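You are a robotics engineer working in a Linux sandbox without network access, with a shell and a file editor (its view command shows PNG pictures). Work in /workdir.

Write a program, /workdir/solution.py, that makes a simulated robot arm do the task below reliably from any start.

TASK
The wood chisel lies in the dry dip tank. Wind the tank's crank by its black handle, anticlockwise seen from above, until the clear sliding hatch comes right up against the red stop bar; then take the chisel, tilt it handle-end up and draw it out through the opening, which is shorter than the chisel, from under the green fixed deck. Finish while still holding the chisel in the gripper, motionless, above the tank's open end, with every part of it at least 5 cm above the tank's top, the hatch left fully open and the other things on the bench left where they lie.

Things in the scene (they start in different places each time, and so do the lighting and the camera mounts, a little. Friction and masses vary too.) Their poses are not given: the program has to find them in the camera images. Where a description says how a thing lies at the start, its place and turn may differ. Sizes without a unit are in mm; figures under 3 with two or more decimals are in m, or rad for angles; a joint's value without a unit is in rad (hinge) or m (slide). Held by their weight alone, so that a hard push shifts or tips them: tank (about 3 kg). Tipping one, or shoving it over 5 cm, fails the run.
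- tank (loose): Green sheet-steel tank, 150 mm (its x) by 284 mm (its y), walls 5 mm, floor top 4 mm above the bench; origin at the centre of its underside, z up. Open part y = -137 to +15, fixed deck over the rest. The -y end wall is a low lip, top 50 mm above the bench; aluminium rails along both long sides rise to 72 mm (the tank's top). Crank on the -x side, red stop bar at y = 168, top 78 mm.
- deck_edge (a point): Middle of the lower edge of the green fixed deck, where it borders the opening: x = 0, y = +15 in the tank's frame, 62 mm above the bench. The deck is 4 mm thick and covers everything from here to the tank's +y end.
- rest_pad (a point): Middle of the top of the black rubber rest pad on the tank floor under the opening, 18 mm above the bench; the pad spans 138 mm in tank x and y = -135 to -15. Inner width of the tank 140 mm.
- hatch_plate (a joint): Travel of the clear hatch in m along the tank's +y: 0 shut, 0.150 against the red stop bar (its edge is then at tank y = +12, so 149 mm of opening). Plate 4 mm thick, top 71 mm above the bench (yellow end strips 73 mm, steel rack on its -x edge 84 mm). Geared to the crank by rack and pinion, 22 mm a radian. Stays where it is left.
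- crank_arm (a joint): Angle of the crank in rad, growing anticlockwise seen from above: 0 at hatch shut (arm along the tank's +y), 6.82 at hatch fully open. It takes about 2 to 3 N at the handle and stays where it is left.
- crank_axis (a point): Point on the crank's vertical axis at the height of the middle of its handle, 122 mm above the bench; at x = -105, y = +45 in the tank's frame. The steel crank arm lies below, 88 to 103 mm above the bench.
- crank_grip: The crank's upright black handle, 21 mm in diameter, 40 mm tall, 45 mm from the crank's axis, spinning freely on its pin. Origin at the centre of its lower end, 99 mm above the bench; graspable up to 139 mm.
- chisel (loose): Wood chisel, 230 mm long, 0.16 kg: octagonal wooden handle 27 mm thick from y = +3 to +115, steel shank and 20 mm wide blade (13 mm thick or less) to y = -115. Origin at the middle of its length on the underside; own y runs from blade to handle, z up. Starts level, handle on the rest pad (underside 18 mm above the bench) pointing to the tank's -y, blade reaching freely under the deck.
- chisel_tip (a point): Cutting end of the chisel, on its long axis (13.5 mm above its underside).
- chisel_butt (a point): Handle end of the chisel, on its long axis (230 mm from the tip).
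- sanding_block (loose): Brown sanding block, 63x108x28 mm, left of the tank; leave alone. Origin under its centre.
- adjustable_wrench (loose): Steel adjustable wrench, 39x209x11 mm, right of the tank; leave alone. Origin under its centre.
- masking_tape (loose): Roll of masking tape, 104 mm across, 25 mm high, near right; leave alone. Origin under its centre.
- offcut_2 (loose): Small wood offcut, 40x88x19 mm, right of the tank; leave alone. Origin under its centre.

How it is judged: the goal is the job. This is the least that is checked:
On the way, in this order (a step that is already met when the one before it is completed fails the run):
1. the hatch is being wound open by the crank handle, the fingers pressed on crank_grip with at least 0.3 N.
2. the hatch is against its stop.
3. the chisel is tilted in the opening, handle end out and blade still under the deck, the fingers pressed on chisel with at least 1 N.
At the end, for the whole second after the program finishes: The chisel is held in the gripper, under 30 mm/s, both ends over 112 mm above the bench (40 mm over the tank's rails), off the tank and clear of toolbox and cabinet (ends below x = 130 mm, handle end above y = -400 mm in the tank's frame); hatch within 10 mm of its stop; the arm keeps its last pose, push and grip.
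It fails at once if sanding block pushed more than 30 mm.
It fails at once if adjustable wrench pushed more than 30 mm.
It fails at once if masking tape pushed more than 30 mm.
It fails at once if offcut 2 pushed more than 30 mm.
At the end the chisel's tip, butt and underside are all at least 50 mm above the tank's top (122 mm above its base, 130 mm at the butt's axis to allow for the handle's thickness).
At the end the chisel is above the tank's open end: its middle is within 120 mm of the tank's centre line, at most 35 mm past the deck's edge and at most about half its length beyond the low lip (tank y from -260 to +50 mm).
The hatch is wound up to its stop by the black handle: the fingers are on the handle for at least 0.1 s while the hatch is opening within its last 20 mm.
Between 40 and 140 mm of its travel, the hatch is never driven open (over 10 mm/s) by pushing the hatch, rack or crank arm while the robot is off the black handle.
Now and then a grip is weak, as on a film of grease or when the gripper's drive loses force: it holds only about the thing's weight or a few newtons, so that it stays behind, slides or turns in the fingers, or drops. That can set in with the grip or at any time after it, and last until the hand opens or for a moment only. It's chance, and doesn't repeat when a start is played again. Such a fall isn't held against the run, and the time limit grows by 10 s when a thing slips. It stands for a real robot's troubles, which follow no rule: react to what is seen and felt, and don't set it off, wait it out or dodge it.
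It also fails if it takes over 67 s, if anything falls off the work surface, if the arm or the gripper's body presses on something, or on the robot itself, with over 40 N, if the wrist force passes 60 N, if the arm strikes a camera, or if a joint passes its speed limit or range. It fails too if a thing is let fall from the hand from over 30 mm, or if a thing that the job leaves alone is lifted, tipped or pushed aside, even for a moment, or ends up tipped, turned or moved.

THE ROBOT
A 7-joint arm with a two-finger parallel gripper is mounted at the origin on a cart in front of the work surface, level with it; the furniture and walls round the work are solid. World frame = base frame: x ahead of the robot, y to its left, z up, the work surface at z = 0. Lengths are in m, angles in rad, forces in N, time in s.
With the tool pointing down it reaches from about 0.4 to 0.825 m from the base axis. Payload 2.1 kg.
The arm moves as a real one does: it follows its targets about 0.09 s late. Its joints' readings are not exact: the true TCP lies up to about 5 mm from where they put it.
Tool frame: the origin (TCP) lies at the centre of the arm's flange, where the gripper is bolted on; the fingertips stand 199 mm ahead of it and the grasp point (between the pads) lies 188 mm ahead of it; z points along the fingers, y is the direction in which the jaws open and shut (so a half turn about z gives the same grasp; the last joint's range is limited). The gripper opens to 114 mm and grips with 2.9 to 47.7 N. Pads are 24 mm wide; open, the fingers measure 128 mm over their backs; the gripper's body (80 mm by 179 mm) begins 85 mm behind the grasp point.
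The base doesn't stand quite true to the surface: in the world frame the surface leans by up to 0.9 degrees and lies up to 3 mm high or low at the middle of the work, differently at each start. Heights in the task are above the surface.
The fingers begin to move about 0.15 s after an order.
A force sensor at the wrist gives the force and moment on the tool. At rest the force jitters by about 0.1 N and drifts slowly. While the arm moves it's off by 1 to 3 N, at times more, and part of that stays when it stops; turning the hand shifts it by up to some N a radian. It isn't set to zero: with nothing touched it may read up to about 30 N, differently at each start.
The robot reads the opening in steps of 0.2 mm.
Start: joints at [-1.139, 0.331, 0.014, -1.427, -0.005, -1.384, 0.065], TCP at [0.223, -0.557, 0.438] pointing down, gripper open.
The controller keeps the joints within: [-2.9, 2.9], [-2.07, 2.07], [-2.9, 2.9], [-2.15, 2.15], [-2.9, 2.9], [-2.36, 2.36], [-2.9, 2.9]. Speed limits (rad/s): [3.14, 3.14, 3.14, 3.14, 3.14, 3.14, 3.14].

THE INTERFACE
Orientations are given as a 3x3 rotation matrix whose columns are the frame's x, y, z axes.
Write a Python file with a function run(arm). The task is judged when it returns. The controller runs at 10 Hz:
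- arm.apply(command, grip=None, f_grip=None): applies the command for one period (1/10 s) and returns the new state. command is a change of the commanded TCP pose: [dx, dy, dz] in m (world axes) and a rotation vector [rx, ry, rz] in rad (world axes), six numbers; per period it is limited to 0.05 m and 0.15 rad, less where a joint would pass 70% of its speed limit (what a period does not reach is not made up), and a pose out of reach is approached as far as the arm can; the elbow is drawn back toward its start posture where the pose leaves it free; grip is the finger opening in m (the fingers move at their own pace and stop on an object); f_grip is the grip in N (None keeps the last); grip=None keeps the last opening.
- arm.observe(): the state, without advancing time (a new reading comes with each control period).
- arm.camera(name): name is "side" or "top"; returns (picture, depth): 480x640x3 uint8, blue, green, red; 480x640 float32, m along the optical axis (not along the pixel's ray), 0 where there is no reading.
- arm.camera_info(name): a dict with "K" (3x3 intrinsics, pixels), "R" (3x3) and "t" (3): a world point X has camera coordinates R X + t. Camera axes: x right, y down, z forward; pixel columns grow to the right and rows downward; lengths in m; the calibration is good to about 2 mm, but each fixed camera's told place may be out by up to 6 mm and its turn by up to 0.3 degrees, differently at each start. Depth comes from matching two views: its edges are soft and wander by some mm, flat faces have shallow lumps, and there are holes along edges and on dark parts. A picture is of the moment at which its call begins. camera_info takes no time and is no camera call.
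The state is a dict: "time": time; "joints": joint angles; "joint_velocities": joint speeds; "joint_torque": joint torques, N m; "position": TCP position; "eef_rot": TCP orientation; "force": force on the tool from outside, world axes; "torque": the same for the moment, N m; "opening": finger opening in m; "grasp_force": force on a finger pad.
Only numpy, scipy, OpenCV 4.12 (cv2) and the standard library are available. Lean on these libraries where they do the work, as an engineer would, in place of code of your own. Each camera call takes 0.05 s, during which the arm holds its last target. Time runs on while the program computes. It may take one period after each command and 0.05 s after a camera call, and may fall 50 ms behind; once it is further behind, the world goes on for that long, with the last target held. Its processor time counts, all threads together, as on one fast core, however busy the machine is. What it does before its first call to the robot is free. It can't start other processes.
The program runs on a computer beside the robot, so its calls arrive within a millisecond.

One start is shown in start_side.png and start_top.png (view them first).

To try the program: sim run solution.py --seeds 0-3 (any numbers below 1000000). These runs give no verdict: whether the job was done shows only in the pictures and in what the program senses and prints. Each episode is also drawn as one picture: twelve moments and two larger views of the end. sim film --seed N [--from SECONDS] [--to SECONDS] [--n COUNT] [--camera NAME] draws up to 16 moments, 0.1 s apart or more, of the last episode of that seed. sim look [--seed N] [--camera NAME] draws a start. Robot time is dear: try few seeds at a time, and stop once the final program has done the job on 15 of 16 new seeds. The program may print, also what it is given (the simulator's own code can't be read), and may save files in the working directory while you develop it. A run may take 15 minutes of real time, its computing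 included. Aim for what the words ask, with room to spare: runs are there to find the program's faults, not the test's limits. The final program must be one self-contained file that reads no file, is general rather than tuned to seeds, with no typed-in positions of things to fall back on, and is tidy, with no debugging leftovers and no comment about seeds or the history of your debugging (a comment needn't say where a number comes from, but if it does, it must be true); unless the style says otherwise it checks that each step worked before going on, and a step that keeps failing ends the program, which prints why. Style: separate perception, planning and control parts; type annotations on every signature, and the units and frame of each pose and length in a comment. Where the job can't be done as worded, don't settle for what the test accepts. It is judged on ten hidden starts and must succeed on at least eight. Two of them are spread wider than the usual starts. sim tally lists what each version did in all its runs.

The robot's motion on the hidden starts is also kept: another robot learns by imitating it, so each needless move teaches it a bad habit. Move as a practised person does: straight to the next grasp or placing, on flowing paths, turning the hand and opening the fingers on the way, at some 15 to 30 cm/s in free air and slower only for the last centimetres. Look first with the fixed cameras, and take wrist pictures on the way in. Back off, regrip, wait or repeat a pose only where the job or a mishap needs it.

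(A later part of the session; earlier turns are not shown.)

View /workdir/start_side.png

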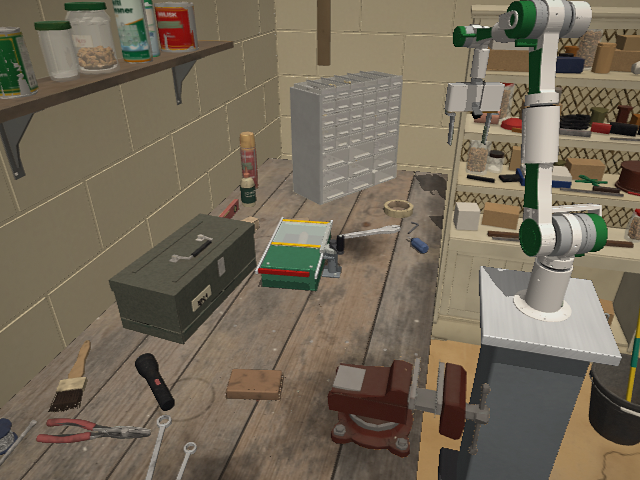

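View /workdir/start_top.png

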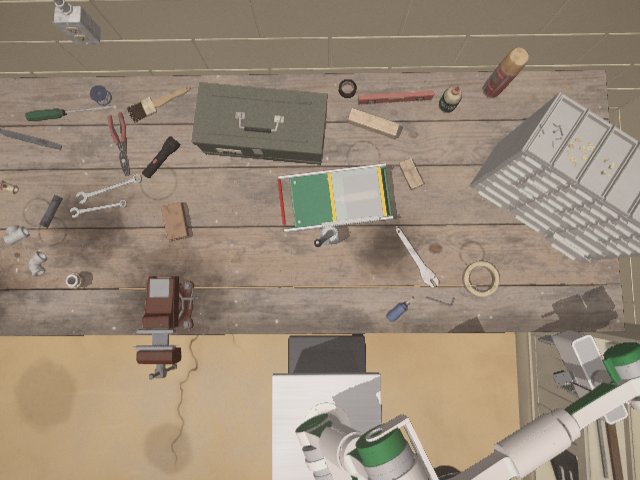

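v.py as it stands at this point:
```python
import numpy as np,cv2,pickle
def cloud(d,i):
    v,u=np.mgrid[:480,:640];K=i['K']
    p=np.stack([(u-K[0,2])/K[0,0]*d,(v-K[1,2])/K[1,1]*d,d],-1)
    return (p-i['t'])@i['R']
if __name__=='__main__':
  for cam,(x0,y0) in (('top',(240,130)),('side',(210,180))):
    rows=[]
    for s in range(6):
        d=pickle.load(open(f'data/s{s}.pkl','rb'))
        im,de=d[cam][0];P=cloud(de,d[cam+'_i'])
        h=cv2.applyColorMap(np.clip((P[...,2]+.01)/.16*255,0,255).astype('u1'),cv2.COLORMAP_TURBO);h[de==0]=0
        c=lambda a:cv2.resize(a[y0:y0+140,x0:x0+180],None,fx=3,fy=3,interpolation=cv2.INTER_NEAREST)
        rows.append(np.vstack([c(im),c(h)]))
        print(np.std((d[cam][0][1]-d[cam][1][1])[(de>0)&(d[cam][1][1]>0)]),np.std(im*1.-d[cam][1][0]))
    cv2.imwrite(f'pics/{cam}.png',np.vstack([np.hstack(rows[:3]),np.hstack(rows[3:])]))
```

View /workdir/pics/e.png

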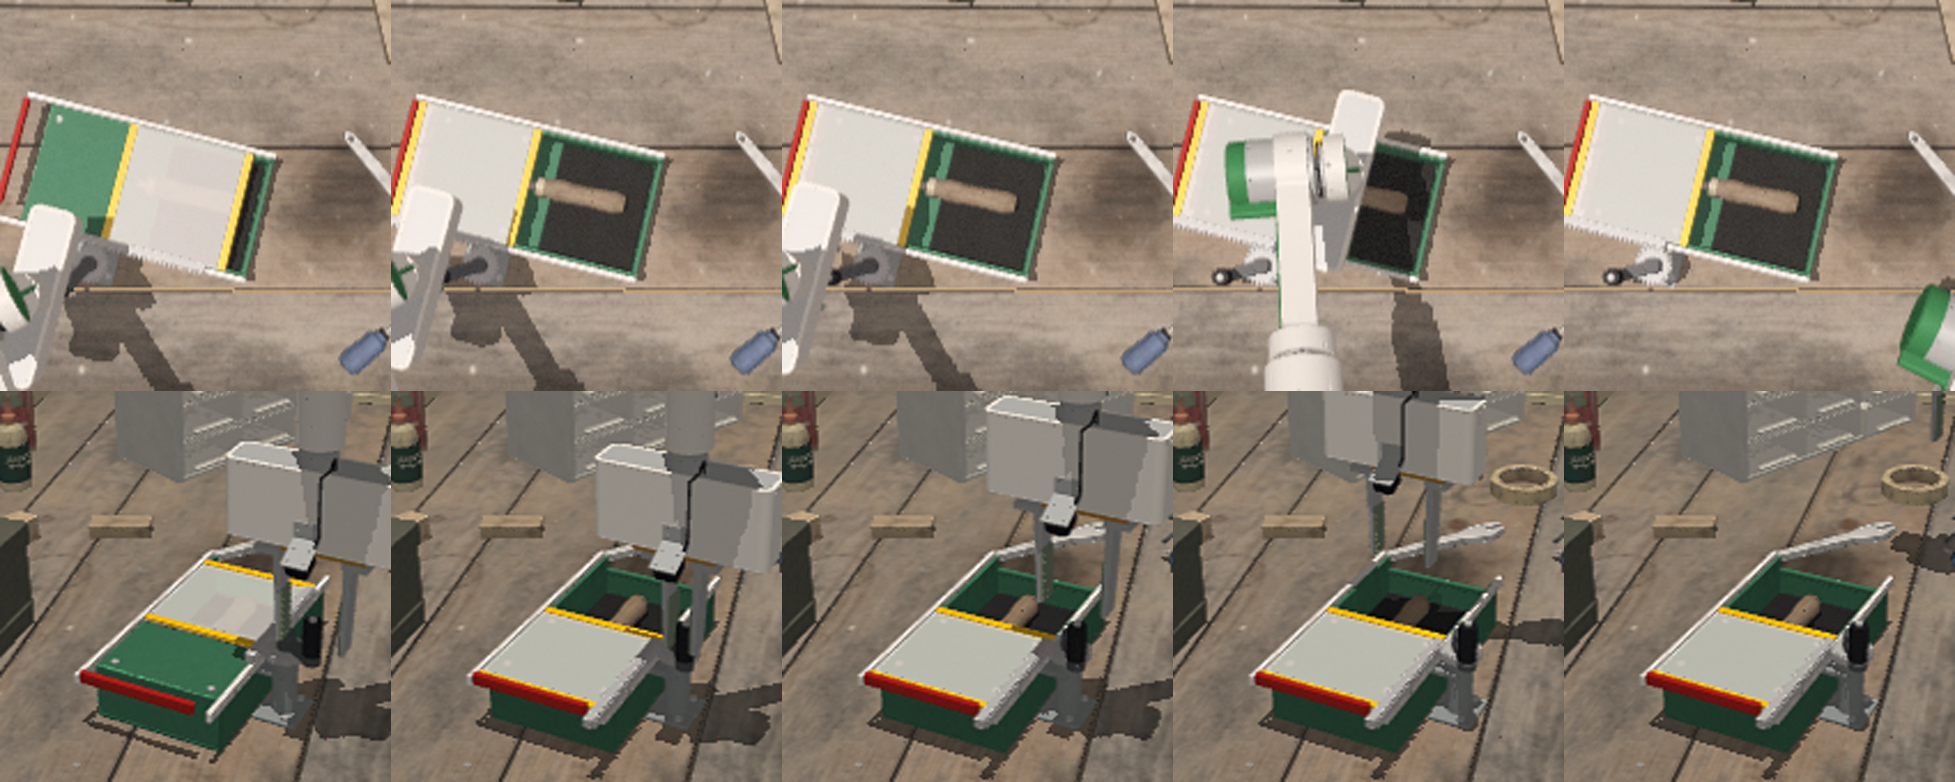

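```bash
cd /workdir; cat > a2.py <<'E'
import numpy as np,pickle,cv2
from v import cloud
L,I=pickle.load(open('data/e1.pkl','rb'))
out=[]
for k,tag in((2,'up'),(3,'over')):
    s=[s for s in L if s['tag']==tag][-1]
    (im,d),i=I[k]['side'];P=cloud(d,i);q=(P-s['position'])@s['eef_rot']
    m=(d>0)&(abs(q[...,0])<.15)&(abs(q[...,1])<.12)&(q[...,2]>-.05)&(q[...,2]<.21)
    c=np.full((600,600,3),255,'u1')
    for g in range(0,600,100):c[g]=200;c[:,g]=200
    for p,col in zip(q[m],im[m]):cv2.circle(c,(int(300+p[0]*2e3),int(100+p[2]*2e3)),2,col.tolist(),-1)
    out.append(c)
out.append(cv2.resize(I[3]['side'][0][0][140:260,280:400],None,fx=5,fy=5,interpolation=cv2.INTER_CUBIC))
r2=[]
for cam,x,y in(('top',270,195),('side',260,220)):
    (im,d),i=I[4][cam];P=cloud(d,i)
    h=cv2.applyColorMap(np.clip((P[...,2]+.01)/.1*255,0,255).astype('u1'),cv2.COLORMAP_TURBO);h[d==0]=0
    r2+=[cv2.resize(a[y:y+100,x:x+100],None,fx=6,fy=6,interpolation=0) for a in(im,h)]
cv2.imwrite('pics/e.png',np.vstack([np.hstack(out),np.hstack(r2[:3])]))
im=I[4]['top'][0][0];print(im[246:266,330]);print(im[250,380:385])
E
python3 a2.py; sim look --seed 6 --camera top
```

View /workdir/pics/e.png

```text
[[ 54  57  55]
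 [ 47  48  53]
 [ 55  58  61]
 [ 54  57  61]
 [ 45  48  51]
 [ 55  56  61]
 [ 85 101 122]
 [108 129 151]
 [124 148 172]
 [127 150 176]
 [124 147 173]
 [124 149 175]
 [125 150 175]
 [117 139 162]
 [103 126 147]
 [ 72  83  96]
 [ 50  51  59]
 [ 49  52  56]
 [ 50  52  55]
 [ 49  53  56]]
[[ 78  89 106]
 [ 79  92 108]
 [ 79  92 107]
 [ 75  85 100]
 [ 73  84 100]]
picture: /workdir/pics/look_1.png
```

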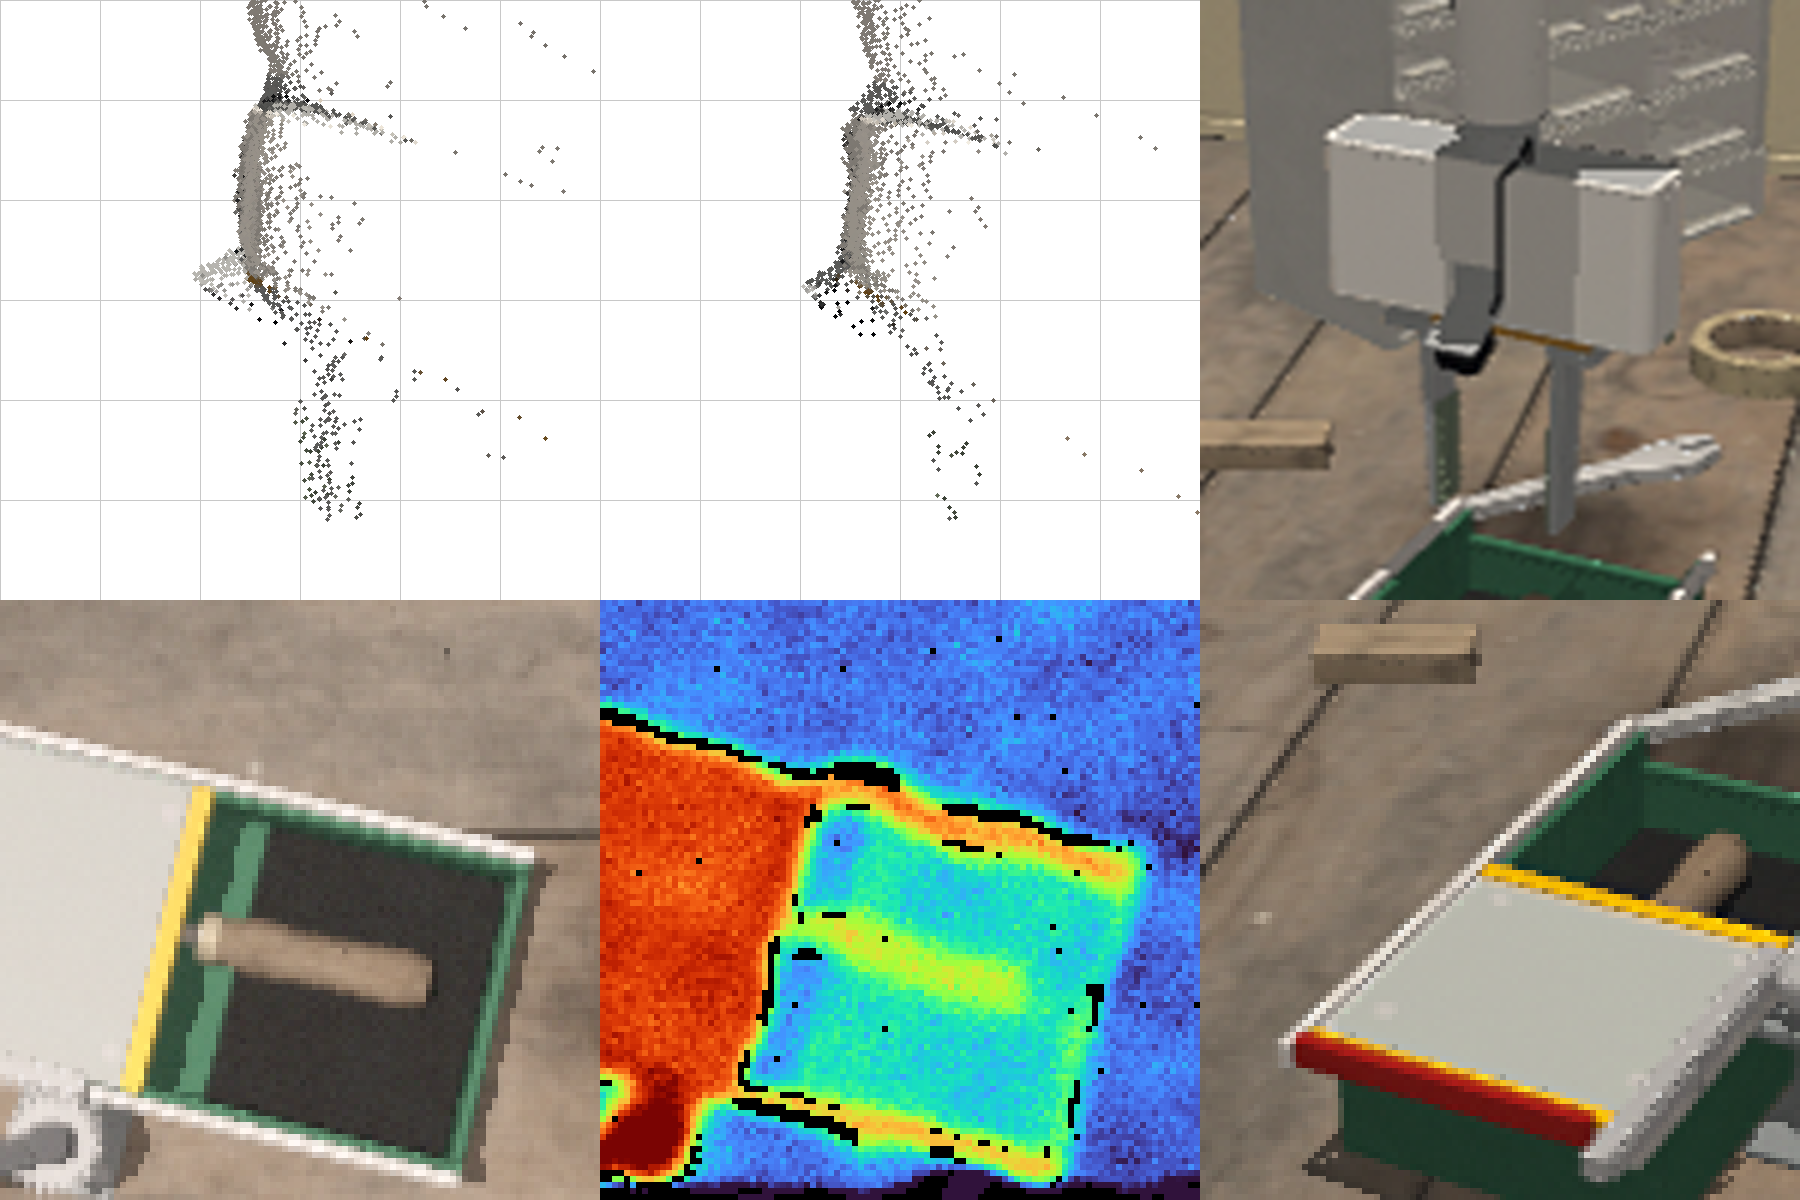

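```bash
cd /workdir; cat > solution.py <<'E'
"""Wind the dip tank's hatch open by its crank, then draw the chisel out and hold it.

Units are m, rad, N and s throughout. Frames:
  world  the robot's base frame.
  tank   origin under the tank's middle, +y towards the red stop bar, z up.
  hand   the tool's axes, with the origin at the grasp point between the pads.
  chisel origin at the cutting tip, +y along the long axis to the butt, x level.
"""
from collections.abc import Iterator, Sequence
from typing import Any, NamedTuple

import cv2
import numpy as np
from scipy.ndimage import gaussian_filter1d
from scipy.spatial.transform import Rotation

Array = np.ndarray
UP = np.array([0.0, 0.0, 1.0])

# The tank: m, tank frame.
STOP_BAR = np.array([0.006, 0.172, 0.072])    # centre of the red bar
REAR_STRIP = np.array([0.0, -0.133, 0.072])   # centre of the hatch's -y yellow strip, hatch shut
STRIP_SPACING = 0.146                         # between the two yellow strips
FULL_TRAVEL = 0.150                           # of the hatch
DECK_EDGE_Y, DECK_UNDERSIDE = 0.012, 0.062    # the opening's +y edge, hatch open
FLOOR_TOP, PAD_TOP = 0.004, 0.018
LIP_Y, INNER_HALF_WIDTH, TANK_TOP = -0.137, 0.070, 0.072
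CRANK_AXIS = np.array([-0.105, 0.045, 0.126])  # at the height at which the handle is held
CRANK_RADIUS, CRANK_TOP = 0.045, 0.139
GEAR = 0.022                                  # hatch travel per rad of crank
STOP_ANGLE = FULL_TRAVEL / GEAR               # rad

# The chisel: m, chisel frame.
CHISEL_LENGTH, HANDLE_START, HANDLE_RADIUS = 0.230, 0.118, 0.0135
BALANCE = 0.150                               # y of the place where it is gripped

# The robot: m, along the tool's z unless said otherwise.
GRASP_REACH = 0.188                           # flange to grasp point
FINGERTIP = 0.011                             # grasp point to fingertips
INNER_REACH = 0.39                            # least level distance of the flange from the base axis
PERIOD, LAG = 0.1, 0.09                       # s
HAND_DOWN = Rotation.from_matrix([[0, -1, 0], [-1, 0, 0], [0, 0, -1]])  # tank frame, jaws along x


class StepFailed(Exception):
    """A step of the job could not be done; the message says why."""


class Pose(NamedTuple):
    """A frame given in a parent frame."""
    p: Array      # origin, m
    r: Rotation   # axes

    def to_parent(self, points: Array | Sequence[float]) -> Array:
        """Points (m) of this frame, in the parent frame."""
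        return np.asarray(points) @ self.r.as_matrix().T + self.p

    def then(self, child: "Pose") -> "Pose":
        """A pose of this frame, in the parent frame."""
        return Pose(self.to_parent(child.p), self.r * child.r)

    def inverse(self) -> "Pose":
        """The parent frame, in this frame."""
        return Pose(-self.r.inv().apply(self.p), self.r.inv())

    def moved(self, shift: Array) -> "Pose":
        """This pose shifted by a vector (m, parent frame)."""
        return Pose(self.p + shift, self.r)


def unit(vector: Array) -> Array:
    """The direction of each vector along the last axis."""
    return vector / np.linalg.norm(vector, axis=-1, keepdims=True)


# ------------------------------------------------------------------ perception

class View(NamedTuple):
    """One picture. Its methods work in the frame in which `camera` is given (world or tank)."""
    picture: Array   # blue, green, red
    depth: Array     # m along the optical axis
    matrix: Array    # intrinsics, pixels
    camera: Pose

    def project(self, points: Array) -> Array:
        """Pixels (column, row) of points (m)."""
        seen = (points - self.camera.p) @ (self.camera.r.as_matrix() @ self.matrix.T)
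        return seen[..., :2] / seen[..., 2:]

    def rays(self, pixels: Array) -> Array:
        """Rays through pixels (column, row), 1 m long along the optical axis."""
        return self.camera.r.apply(np.c_[pixels, np.ones(len(pixels))] @ np.linalg.inv(self.matrix).T)

    def at_height(self, pixels: Array, height: float) -> Array:
        """Points (m) at which the pixels' rays meet the plane z = height (m)."""
        rays = self.rays(pixels)
        return self.camera.p + rays * (height - self.camera.p[2]) / rays[:, 2:]

    def sample(self, image: Array, points: Array) -> Array:
        """Values of an image of this view at a two-dimensional array of points (m)."""
        return cv2.remap(image, self.project(points).astype(np.float32), None, cv2.INTER_LINEAR)


class Bar(NamedTuple):
    """A long, level patch of one colour, in the frame of the view it was found in."""
    centre: Array      # m
    direction: Array   # unit vector
    length: float      # m
    width: float       # m


def colour_mask(picture: Array, hue: int, spread: int, saturation: int) -> Array:
    """Pixels within `spread` of a hue and above a saturation (OpenCV's HSV scales)."""
    hsv = cv2.cvtColor(picture, cv2.COLOR_BGR2HSV)
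    mask = cv2.inRange(hsv, (hue - spread, saturation, 35), (hue + spread, 255, 255))
    return mask | cv2.inRange(hsv, (hue - spread + 180, saturation, 35), (255, 255, 255))


def yellow_mask(picture: Array) -> Array:
    """Pixels coloured like the hatch's end strips."""
    return colour_mask(picture, 27, 10, 100)


def find_bars(view: View, mask: Array, height: float) -> list[Bar]:
    """The patches of a mask, taken to lie at z = height (m, the view's frame)."""
    _, labels, stats, _ = cv2.connectedComponentsWithStats(mask)
    bars = []
    for label in np.flatnonzero((stats[:, 4] > 50) & (stats[:, 4] < 1500)):
        left, top, width, tall, _ = stats[label]
        pixels = np.argwhere(labels[top:top + tall, left:left + width] == label)[:, ::-1] + (left, top)
        points = view.at_height(pixels, height)
        spread, axes = np.linalg.eigh(np.cov(points.T))
        bars.append(Bar(points.mean(axis=0), axes[:, 2], *np.sqrt(12 * np.abs(spread[:0:-1]))))
    return bars


def bench_plane(view: View, near: Array) -> Array:
    """The bench's slopes along x and y and its height (m) at a point (m), all in the world frame."""
    pixels = np.argwhere(view.depth[::4, ::4] > 0)[:, ::-1] * 4
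    points = view.camera.p + view.rays(pixels) * view.depth[pixels[:, 1], pixels[:, 0], None]
    points = points[(np.abs(points[:, 2]) < 0.03) & (np.abs(points - near)[:, :2] < (0.22, 0.4)).all(axis=1)]
    terms = np.c_[points[:, :2] - near[:2], np.ones(len(points))]
    flat = np.ones(len(points), bool)
    for _ in range(5):
        plane = np.linalg.lstsq(terms[flat], points[flat, 2], rcond=None)[0]
        misfit = points[:, 2] - terms @ plane
        flat = np.abs(misfit) < 2.5 * misfit[flat].std()
    return plane


def find_tank_marks(view: View) -> tuple[Bar, list[Bar]] | None:
    """The red stop bar and the yellow strips that lie abreast of it, in the world frame."""
    def fits(bar: Bar) -> bool:
        return 0.11 < bar.length < 0.17 and bar.width < 0.035

    strips = list(filter(fits, find_bars(view, yellow_mask(view.picture), REAR_STRIP[2])))
    marks = []
    for stop in filter(fits, find_bars(view, colour_mask(view.picture, 0, 7, 130), STOP_BAR[2])):
        abreast = [strip for strip in strips
                   if abs(strip.direction @ stop.direction) > 0.99
                   and abs((strip.centre - stop.centre) @ stop.direction) < 0.03
                   and np.linalg.norm(strip.centre - stop.centre) < 0.33]
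        if abreast:
            marks.append((stop, sorted(abreast, key=lambda bar: -np.linalg.norm(bar.centre - stop.centre))))
    return max(marks, key=lambda found: len(found[1]), default=None)


def chisel_pose(balance: Array, yaw: float, tilt: float) -> Pose:
    """The chisel in the tank frame, from its balance point (m), yaw from -y and handle-up tilt (rad)."""
    turn = Rotation.from_euler("ZX", [np.pi + yaw, tilt])
    return Pose(balance - turn.apply([0.0, BALANCE, 0.0]), turn)


class Eyes:
    """The two fixed cameras. They find the tank once and from then on measure in its frame."""

    def __init__(self, arm: Any) -> None:
        self.arm = arm
        self.cameras: dict[str, Pose] = {}   # world frame at first, tank frame once the tank is found
        for name in ("top", "side"):
            info = arm.camera_info(name)
            self.cameras[name] = Pose(np.array(info["t"]), Rotation.from_matrix(info["R"])).inverse()

    def look(self, name: str) -> View:
        """A new picture from one camera."""
        return View(*self.arm.camera(name), self.arm.camera_info(name)["K"], self.cameras[name])

    def sight_tank(self, name: str, strips: int) -> tuple[Array, Array, list[Bar]] | None:
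        """The stop bar's centre (m), the bench plane and the tank's bars by one camera, world frame."""
        for _ in range(3):
            view = self.look(name)
            marks = find_tank_marks(view)
            if marks and len(marks[1]) >= strips:
                stop = marks[0]
                plane = bench_plane(view, stop.centre)
                return view.project(stop.centre[None]), plane, [stop, *marks[1]], view
        return None

    def find_tank(self) -> Pose:
        """The tank in the world frame."""
        top, side = self.sight_tank("top", 1), self.sight_tank("side", 1)
        if top is None:
            raise StepFailed("the top camera does not see the tank's red bar and yellow strips")
        stop, rear = top[2][:2]
        rough_x = np.cross(stop.centre - rear.centre, UP)
        x_axis = sum(bar.direction * np.sign(bar.direction @ rough_x) for bar in top[2])
        heading = Rotation.from_euler("z", np.arctan2(x_axis[1], x_axis[0]))

        def tank_at(stop_bar: Array, plane: Array) -> Pose:
            turn = Rotation.from_rotvec([plane[1], -plane[0], 0.0]) * heading
            return Pose(stop_bar - turn.apply(STOP_BAR), turn)

        sightings = {"top": top, "side": side} if side else {"top": top}
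        # The cameras' heights are less sure than the bench's, so most of the measured height is dropped.
        plane = np.mean([seen[1] for seen in sightings.values()], axis=0) * (1.0, 1.0, 0.3)
        places = [seen[3].at_height(seen[0], STOP_BAR[2] + plane[2])[0] for seen in sightings.values()]
        tank = tank_at(np.average(places, axis=0, weights=(0.6, 0.4)[:len(places)]), plane)
        for name, camera in self.cameras.items():
            seen = sightings.get(name)
            own = tank_at(seen[3].at_height(seen[0], STOP_BAR[2] + seen[1][2])[0], seen[1]) if seen else tank
            self.cameras[name] = own.inverse().then(camera)
        return tank

    def hatch_travel(self) -> float:
        """The hatch's travel (m), from the gap between its rear strip and the stop bar."""
        ys = np.arange(-0.16, 0.20, 0.001)   # m, tank frame
        grid = np.stack(np.broadcast_arrays(np.arange(-0.05, 0.061, 0.003), ys[:, None], REAR_STRIP[2]), axis=-1)
        for name in ("top", "side"):
            view = self.look(name)
            lines = []
            for mask in (yellow_mask(view.picture), colour_mask(view.picture, 0, 7, 130)):
                cover = view.sample(mask, grid).mean(axis=1) / 255
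                if cover.max() > 0.3:
                    near = np.abs(ys - ys[np.argmax(cover > 0.3)] - 0.006) < 0.018
                    lines.append(np.average(ys[near], weights=cover[near]))
            if len(lines) == 2:
                travel = STOP_BAR[1] - REAR_STRIP[1] - (lines[1] - lines[0])
                if -0.01 < travel < FULL_TRAVEL + 0.006:
                    return float(travel)
        raise StepFailed("neither camera sees the hatch")

    def find_chisel(self) -> Pose | None:
        view = self.look("top")
        for bar in find_bars(view, colour_mask(view.picture, 14, 10, 45), PAD_TOP + HANDLE_RADIUS):
            if abs(bar.centre[0]) < 0.06 and LIP_Y < bar.centre[1] < 0 and 0.08 < bar.length < 0.13 and bar.width > 0.018:
                axis = -bar.direction * np.sign(bar.direction[1])
                print(bar)
                return chisel_pose(bar.centre + axis * (BALANCE - 0.175), np.arctan2(axis[0], -axis[1]), 0.0)
        return None


# -------------------------------------------------------------------- planning

FREE_SPEED, NEAR_SPEED = 0.29, 0.10   # m/s
ACCELERATION = 0.7                    # m/s^2
TURN_LEVER = 0.2                      # m of path that one rad of turning counts for


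def flow(start: Pose, legs: Sequence[tuple[Pose, float]], blend: float) -> list[Pose]:
    """Hand poses (world frame), one a period, from rest to rest along legs of (goal, speed in m/s).

    Each corner is rounded from at most `blend` (m) before it to as far after it.
    """
    corners = np.array([np.r_[pose.p, TURN_LEVER * (pose.r * start.r.inv()).as_rotvec()]
                        for pose in [start] + [goal for goal, _ in legs]])
    knots = np.r_[0.0, np.cumsum(np.linalg.norm(np.diff(corners, axis=0), axis=1) + 1e-4)]
    along, step = np.linspace(0.0, knots[-1], 400, retstep=True)
    line = np.column_stack([np.interp(along, knots, column) for column in corners.T])
    headings = np.diff(corners, axis=0) / np.diff(knots)[:, None]
    for k in range(1, len(legs)):
        reach = min(blend, 0.7 * (knots[k] - knots[k - 1]), 0.7 * (knots[k + 1] - knots[k]))
        depth = np.maximum(reach - np.abs(along - knots[k]), 0.0) ** 2 / (4 * reach)
        line += depth[:, None] * (headings[k] - headings[k - 1])

    speed = np.array([limit for _, limit in legs])[np.searchsorted(knots[1:-1], along)]
    bend = np.linalg.norm(np.diff(line, 2, axis=0), axis=1) / step ** 2
    speed = np.minimum(speed, np.r_[0.0, np.sqrt(ACCELERATION / (bend + 1e-6)), 0.0])
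    speed = np.sqrt(np.min(speed ** 2 + 2 * ACCELERATION * np.abs(along - along[:, None]), axis=1))
    times = np.r_[0.0, np.cumsum(2 * step / (speed[1:] + speed[:-1]))]
    ticks = np.linspace(0.0, times[-1], int(np.ceil(times[-1] / PERIOD)) + 1)[1:]
    rows = np.column_stack([np.interp(ticks, times, column) for column in line.T])
    return [Pose(row[:3], Rotation.from_rotvec(row[3:] / TURN_LEVER) * start.r) for row in rows]


def crank_spoke(tank: Pose, angle: float) -> Array:
    """Unit vector (world frame) from the crank's axis to its handle at a crank angle (rad)."""
    return tank.r.apply([-np.sin(angle), np.cos(angle), 0.0])


def crank_grasp(tank: Pose, angle: float) -> Pose:
    """The hand on the crank's handle (world frame). It leans if the circle comes too near the base."""
    axis = tank.to_parent(CRANK_AXIS)
    shortfall = max(INNER_REACH + CRANK_RADIUS - np.linalg.norm(axis[:2]), 0.0)   # m
    lean = Rotation.from_rotvec(unit(np.cross(UP, axis)) * shortfall / GRASP_REACH)
    return Pose(axis + CRANK_RADIUS * crank_spoke(tank, angle), lean * tank.r * HAND_DOWN)


def plan_to_crank(hand: Pose, grasp: Pose) -> list[Pose]:
    """Round the base, over the crank's handle and down on to it (all poses in the world frame)."""
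    above = grasp.moved(0.065 * UP)
    legs = [(above, FREE_SPEED), (grasp.moved(0.02 * UP), FREE_SPEED), (grasp, NEAR_SPEED)]
    if np.linalg.norm(hand.p - above.p) > 0.25:
        midway = (hand.p + above.p) / 2
        midway[:2] *= max(1.0, INNER_REACH / np.linalg.norm(midway[:2]))
        legs.insert(0, (Pose(midway, Rotation.concatenate([hand.r, grasp.r]).mean()), FREE_SPEED))
    return flow(hand, legs, 0.2)


def chisel_grasp(tank: Pose, chisel: Pose) -> Pose:
    """The hand (world frame) on the chisel (tank frame)."""
    axis = chisel.r.apply([0.0, 1.0, 0.0])
    turn = Rotation.from_euler("z", np.arctan2(axis[0], -axis[1])) * HAND_DOWN
    return tank.then(Pose(chisel.to_parent([0.0, BALANCE, 0.0]) + 0.002 * UP, turn))


def plan_to_chisel(hand: Pose, tank: Pose, grasp: Pose) -> list[Pose]:
    """Up off the crank, across and down to the chisel (all poses in the world frame)."""
    clear = tank.to_parent([*CRANK_AXIS[:2], CRANK_TOP])[2] + FINGERTIP + 0.025   # m, world z
    return flow(hand, [(hand.moved((clear - hand.p[2]) * UP), FREE_SPEED),
                       (grasp.moved(0.11 * UP), FREE_SPEED),
                       (grasp.moved(0.012 * UP), 0.2), (grasp, 0.04)], 0.04)


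def plan_draw(hand: Pose, tank: Pose, chisel: Pose) -> list[Pose]:
    """Tilt, draw out and lift."""
    hold = tank.then(chisel).inverse().then(hand)   # the hand in the chisel frame
    axis = chisel.r.apply([0.0, 1.0, 0.0])
    yaw = np.arctan2(axis[0], -axis[1])
    low, gate, steepest = FLOOR_TOP + 0.014, DECK_UNDERSIDE - 0.017, np.radians(32)

    def hand_for(tip_y: float, tip_z: float, tilt: float) -> Pose:
        tip = np.array([chisel.p[0] + (tip_y - chisel.p[1]) * axis[0] / axis[1], tip_y, tip_z])
        return tank.then(Pose(tip, Rotation.from_euler("ZX", [np.pi + yaw, tilt]))).then(hold)

    steep_y = DECK_EDGE_Y + (gate - low) / np.tan(steepest)
    legs = [(hand_for(y, low, np.arctan2(gate - low, y - DECK_EDGE_Y)), 0.14)
            for y in np.linspace(chisel.p[1] - 0.008, steep_y, 4)]
    out_y = DECK_EDGE_Y - 0.02
    legs += [(hand_for(out_y, gate + 0.02 * np.tan(steepest), steepest), 0.16),
             (hand_for(out_y, TANK_TOP + 0.085, steepest), 0.2)]
    return flow(hand, legs, 0.025)


# --------------------------------------------------------------------- control

class Hand:
    """Drives the grasp point along world poses and reads the wrist's senses."""

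    def __init__(self, arm: Any) -> None:
        self.arm = arm
        self.state = arm.observe()
        self.target = self.pose   # world frame
        self.tare()

    @property
    def pose(self) -> Pose:
        """Where the joints say the hand is, world frame."""
        turn = Rotation.from_matrix(self.state["eef_rot"])
        return Pose(self.state["position"] + turn.apply(GRASP_REACH * UP), turn)

    @property
    def force(self) -> Array:
        """Force on the hand since the last tare (N, world axes)."""
        return self.state["force"] - self.rest_force

    def tare(self) -> None:
        self.rest_force = np.array(self.state["force"])

    def step(self, target: Pose, opening: float | None = None, squeeze: float | None = None,
             trim: float = 0.0) -> None:
        """One period towards a pose (world frame), with an opening (m) and a grip (N)."""
        shift = target.p - self.target.p - target.r.apply(GRASP_REACH * UP) + self.target.r.apply(GRASP_REACH * UP)
        command = np.r_[shift, (target.r * self.target.r.inv()).as_rotvec()]
        if trim:
            flange = self.target.to_parent(-GRASP_REACH * UP)
            behind = np.r_[flange - self.state["position"], (self.target.r * self.pose.r.inv()).as_rotvec()]
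            correction = trim * (behind - self.stride * LAG / PERIOD)
        else:
            correction = 0.0
        self.state = self.arm.apply(command + correction, grip=opening, f_grip=squeeze)
        self.target, self.stride = target, command

    stride = np.zeros(6)

    def reach(self, path: Sequence[Pose], opening: float) -> bool:
        """Follow a path (world frame) with open fingers; False if it stopped on touching something."""
        forces = [self.state["force"]]
        for pose in path:
            self.step(pose, opening, trim=0.1)
            self.rest_force = np.median(forces[-7:], axis=0)
            if np.linalg.norm(self.force) > 6.0:
                self.step(Pose(self.pose.p + 0.002 * UP, pose.r))
                return False
            forces.append(self.state["force"])
        return True

    def close(self, squeeze: float) -> float:
        """Shut the fingers with a grip (N) and return the opening (m) at which they stop."""
        for tick in range(15):
            before = self.state["opening"]
            self.step(self.target, 0.0, squeeze)
            if tick >= 2 and before - self.state["opening"] < 0.001:
                break
        return self.state["opening"]

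    def release(self, opening: float) -> None:
        """Open the fingers, and return once they are most of the way to an opening (m)."""
        for _ in range(10):
            self.step(self.target, opening)
            if self.state["opening"] > 0.6 * opening:
                break


def wind(hand: Hand, tank: Pose, angle: float) -> bool:
    """Turn the held crank from an angle (rad) until its stop is felt; False if the handle is lost."""
    centre = hand.target.p - CRANK_RADIUS * crank_spoke(tank, angle)   # m, world frame
    rate, drags = 0.0, [2.5]   # rad/s, N
    while angle < STOP_ANGLE + 0.4:
        rate = min(rate + 0.7, 2.6, max(0.5, 3.5 * (STOP_ANGLE - angle)))
        angle += rate * PERIOD
        hand.step(Pose(centre + CRANK_RADIUS * crank_spoke(tank, angle), hand.target.r))
        if hand.state["opening"] < 0.016:
            return False
        spoke = crank_spoke(tank, angle - rate * LAG)
        drag = -hand.force @ np.cross(UP, spoke)
        centre = centre + 0.00025 * (hand.force @ spoke) * spoke + 0.00004 * hand.force[2] * UP
        hand.arm.note('a %.2f drag %.1f rad %.1f c %s' % (angle, drag, hand.force @ spoke, (1e3 * (centre - tank.to_parent(CRANK_AXIS))).round(1)))
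        if drag > np.median(drags) + (3.5 if angle > STOP_ANGLE - 0.25 else 9.0):
            break
        drags.append(drag)
    return True


def open_hatch(hand: Hand, eyes: Eyes, tank: Pose) -> None:
    """Wind the hatch up to its stop; the hand ends on the crank's handle."""
    for _ in range(4):
        angle = eyes.hatch_travel() / GEAR
        print('angle', angle)
        if hand.reach(plan_to_crank(hand.target, crank_grasp(tank, angle)), 0.055) and 0.017 < hand.close(20.0) < 0.026:
            angle = eyes.hatch_travel() / GEAR
            print('angle', angle)
            wind(hand, tank, angle)
            travel = eyes.hatch_travel()
            print('travel', travel)
            if travel > FULL_TRAVEL - 0.003:
                return
        hand.release(0.055)
        hand.reach(flow(hand.target, [(hand.target.moved(0.06 * UP), FREE_SPEED)], 0.0), 0.055)
    raise StepFailed("the hatch would not wind up to its stop")


def take_chisel(hand: Hand, eyes: Eyes, tank: Pose) -> None:
    hand.step(hand.target, 0.055)
    chisel = eyes.find_chisel()
    hand.release(0.055)
    grasp = chisel_grasp(tank, chisel)
    print('reach', hand.reach(plan_to_chisel(hand.target, tank, grasp), 0.055))
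    print(hand.close(40.0))
    for pose in plan_draw(hand.target, tank, chisel):
        hand.step(pose)
    for _ in range(5):
        hand.step(hand.target)
    eyes.look('top'), eyes.look('side')


def run(arm: Any) -> None:
    """Do the job, or print why it could not be done."""
    try:
        hand, eyes = Hand(arm), Eyes(arm)
        tank = eyes.find_tank()
        print(tank.p, tank.r.as_rotvec())
        open_hatch(hand, eyes, tank)
        take_chisel(hand, eyes, tank)
    except StepFailed as reason:
        print(f"Stopped: {reason}")
E
cat > harness.py <<'E'

# ---- development harness (appended to a copy of the solution) ----
import pickle as _pk
class _Arm:
    def __init__(s,a): s.a=a;s.L=[];s.I=[];s.g=None;s.f=None;s.mem={}
    def apply(s,c,grip=None,f_grip=None):
        if grip is not None: s.g=grip
        if f_grip is not None: s.f=f_grip
        g,f=_fault(s,s.g,s.f)
        r=s.a.apply(c,g,f);s.L.append(dict(r,cmd=np.array(c),grip=g,note=''));return r
    def note(s,t): s.L[-1]['note']+=t+' '
    def observe(s): return s.a.observe()
    def camera_info(s,n): return s.a.camera_info(n)
    def camera(s,n):
        r=s.a.camera(n);s.I.append((len(s.L),n,r));return r
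def _fault(s,g,f): return g,f
def _after(w): pass
_run=run
def run(arm):
    w=_Arm(arm);k='%08d'%int(abs(arm.camera_info('top')['t'][0])*1e8%1e8);w.k=int(k)
    print('key',k)
    try:
        _run(w);print('end t %.1f'%w.L[-1]['time']);_after(w)
    finally: _pk.dump((w.L,w.I,{n:arm.camera_info(n) for n in('top','side')}),open(f'/workdir/data/r{k}.pkl','wb'))
E
cat > go.sh <<'E'
#!/bin/bash
# usage: go.sh seeds tag [extra.py]
cat solution.py harness.py $3 > dev.py
sim run dev.py --seeds $1 > out_$2.txt
awk -v t=$2 '/^seed [0-9]+:/{s=$2;sub(":","",s)} $1=="key"{system("mv data/r"$2".pkl data/"t s".pkl")}' out_$2.txt
grep -v -e 'printed:' -e ' key ' out_$2.txt | sed 's/(forces smoothed.*limit)//'
E
chmod +x go.sh
cat > show.py <<'E'
import numpy as np,pickle,sys
np.set_printoptions(precision=1,suppress=True,linewidth=200,floatmode='fixed')
L,I,C=pickle.load(open(f'data/{sys.argv[1]}.pkl','rb'));a,b=float(sys.argv[2]),float(sys.argv[3])
L=[s for s in L if a<=s['time']<=b];f0=L[0]['force'];t0=L[0]['torque']
for s in L:
    R=s['eef_rot']
    print('%.2f'%s['time'],(s['position']+R[:,2]*.188)*1e3,'tilt %.0f'%np.degrees(np.arccos(-R[2,2])),s['force']-f0,(s['torque']-t0)*100,'%.1f %.1f'%(s['opening']*1e3,s['grasp_force']),s['note'])
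E
./go.sh 1-3 n; python3 show.py n1 3 30
```

```text
seed 1: stopped at 14.22 s: the arm or the gripper's body pressed on something with over 40 N (gripper body/arm wrist3 on crank_arm c1) (14.22 s)
  peaks : {'wrist_N': 54.63, 'joint_speed': 0.72}
    [ 0.56660317  0.13823954 -0.00140334] [ 2.49703354e-05  1.27818337e-02 -1.15739918e-01]
    angle 0.4173162991673736
    angle 0.328598424132119
    travel 0.1480970407286276
    Bar(centre=array([-0.00077863, -0.07672379,  0.0315    ]), direction=array([-9.68969137e-01,  2.47181737e-01, -3.77962839e-18]), length=np.float64(0.12143210656528568), width=np.float64(0.11730772183396197))
    reach False
    0.000444
seed 2: ran (15.4 s)
  peaks : {'wrist_N': 8.96, 'joint_speed': 0.25}
    [ 0.59585958  0.08069014 -0.00122461] [ 0.01236481 -0.00768074  0.19450867]
    angle 0.47124870864190765
    angle 0.2511535225860971
    travel 0.1486263221194333
    Bar(centre=array([ 0.01168777, -0.06493586,  0.0315    ]), direction=array([-1.66036430e-01,  9.86119619e-01, -2.49544033e-18]), length=np.float64(0.11165337370275741), width=np.float64(0.028919841061321352))
    reach True
    0.02664
    end t 14.0
seed 3: ran (15.2 s)
  peaks : {'wrist_N': 9.15, 'joint_speed': 0.28}
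    [0.55336607 0.09781997 0.00088846] [-0.00179955 -0.01741078  0.08258426]
    angle 1.0011134602133023
    angle 0.8702880338028034
    travel 0.14824629604666645
    Bar(centre=array([ 0.00631567, -0.05816312,  0.0315    ]), direction=array([-1.65315147e-01,  9.86240793e-01, -3.74056894e-18]), length=np.float64(0.1096479178649937), width=np.float64(0.027672395055087347))
    reach True
    0.026418
    end t 13.8
seed 1 drawn, picture: /workdir/pics/film_10_1.png
seed 2 drawn, picture: /workdir/pics/film_10_2.png
seed 3 drawn, picture: /workdir/pics/film_10_3.png
3 run
mv: cannot stat 'data/r00629935.pkl': No such file or directory
Traceback (most recent call last):
  File "/workdir/show.py", line 3, in <module>
    L,I,C=pickle.load(open(f'data/{sys.argv[1]}.pkl','rb'));a,b=float(sys.argv[2]),float(sys.argv[3])
                      ~~~~^^^^^^^^^^^^^^^^^^^^^^^^^^^^^^^^
FileNotFoundError: [Errno 2] No such file or directory: 'data/n1.pkl'
```

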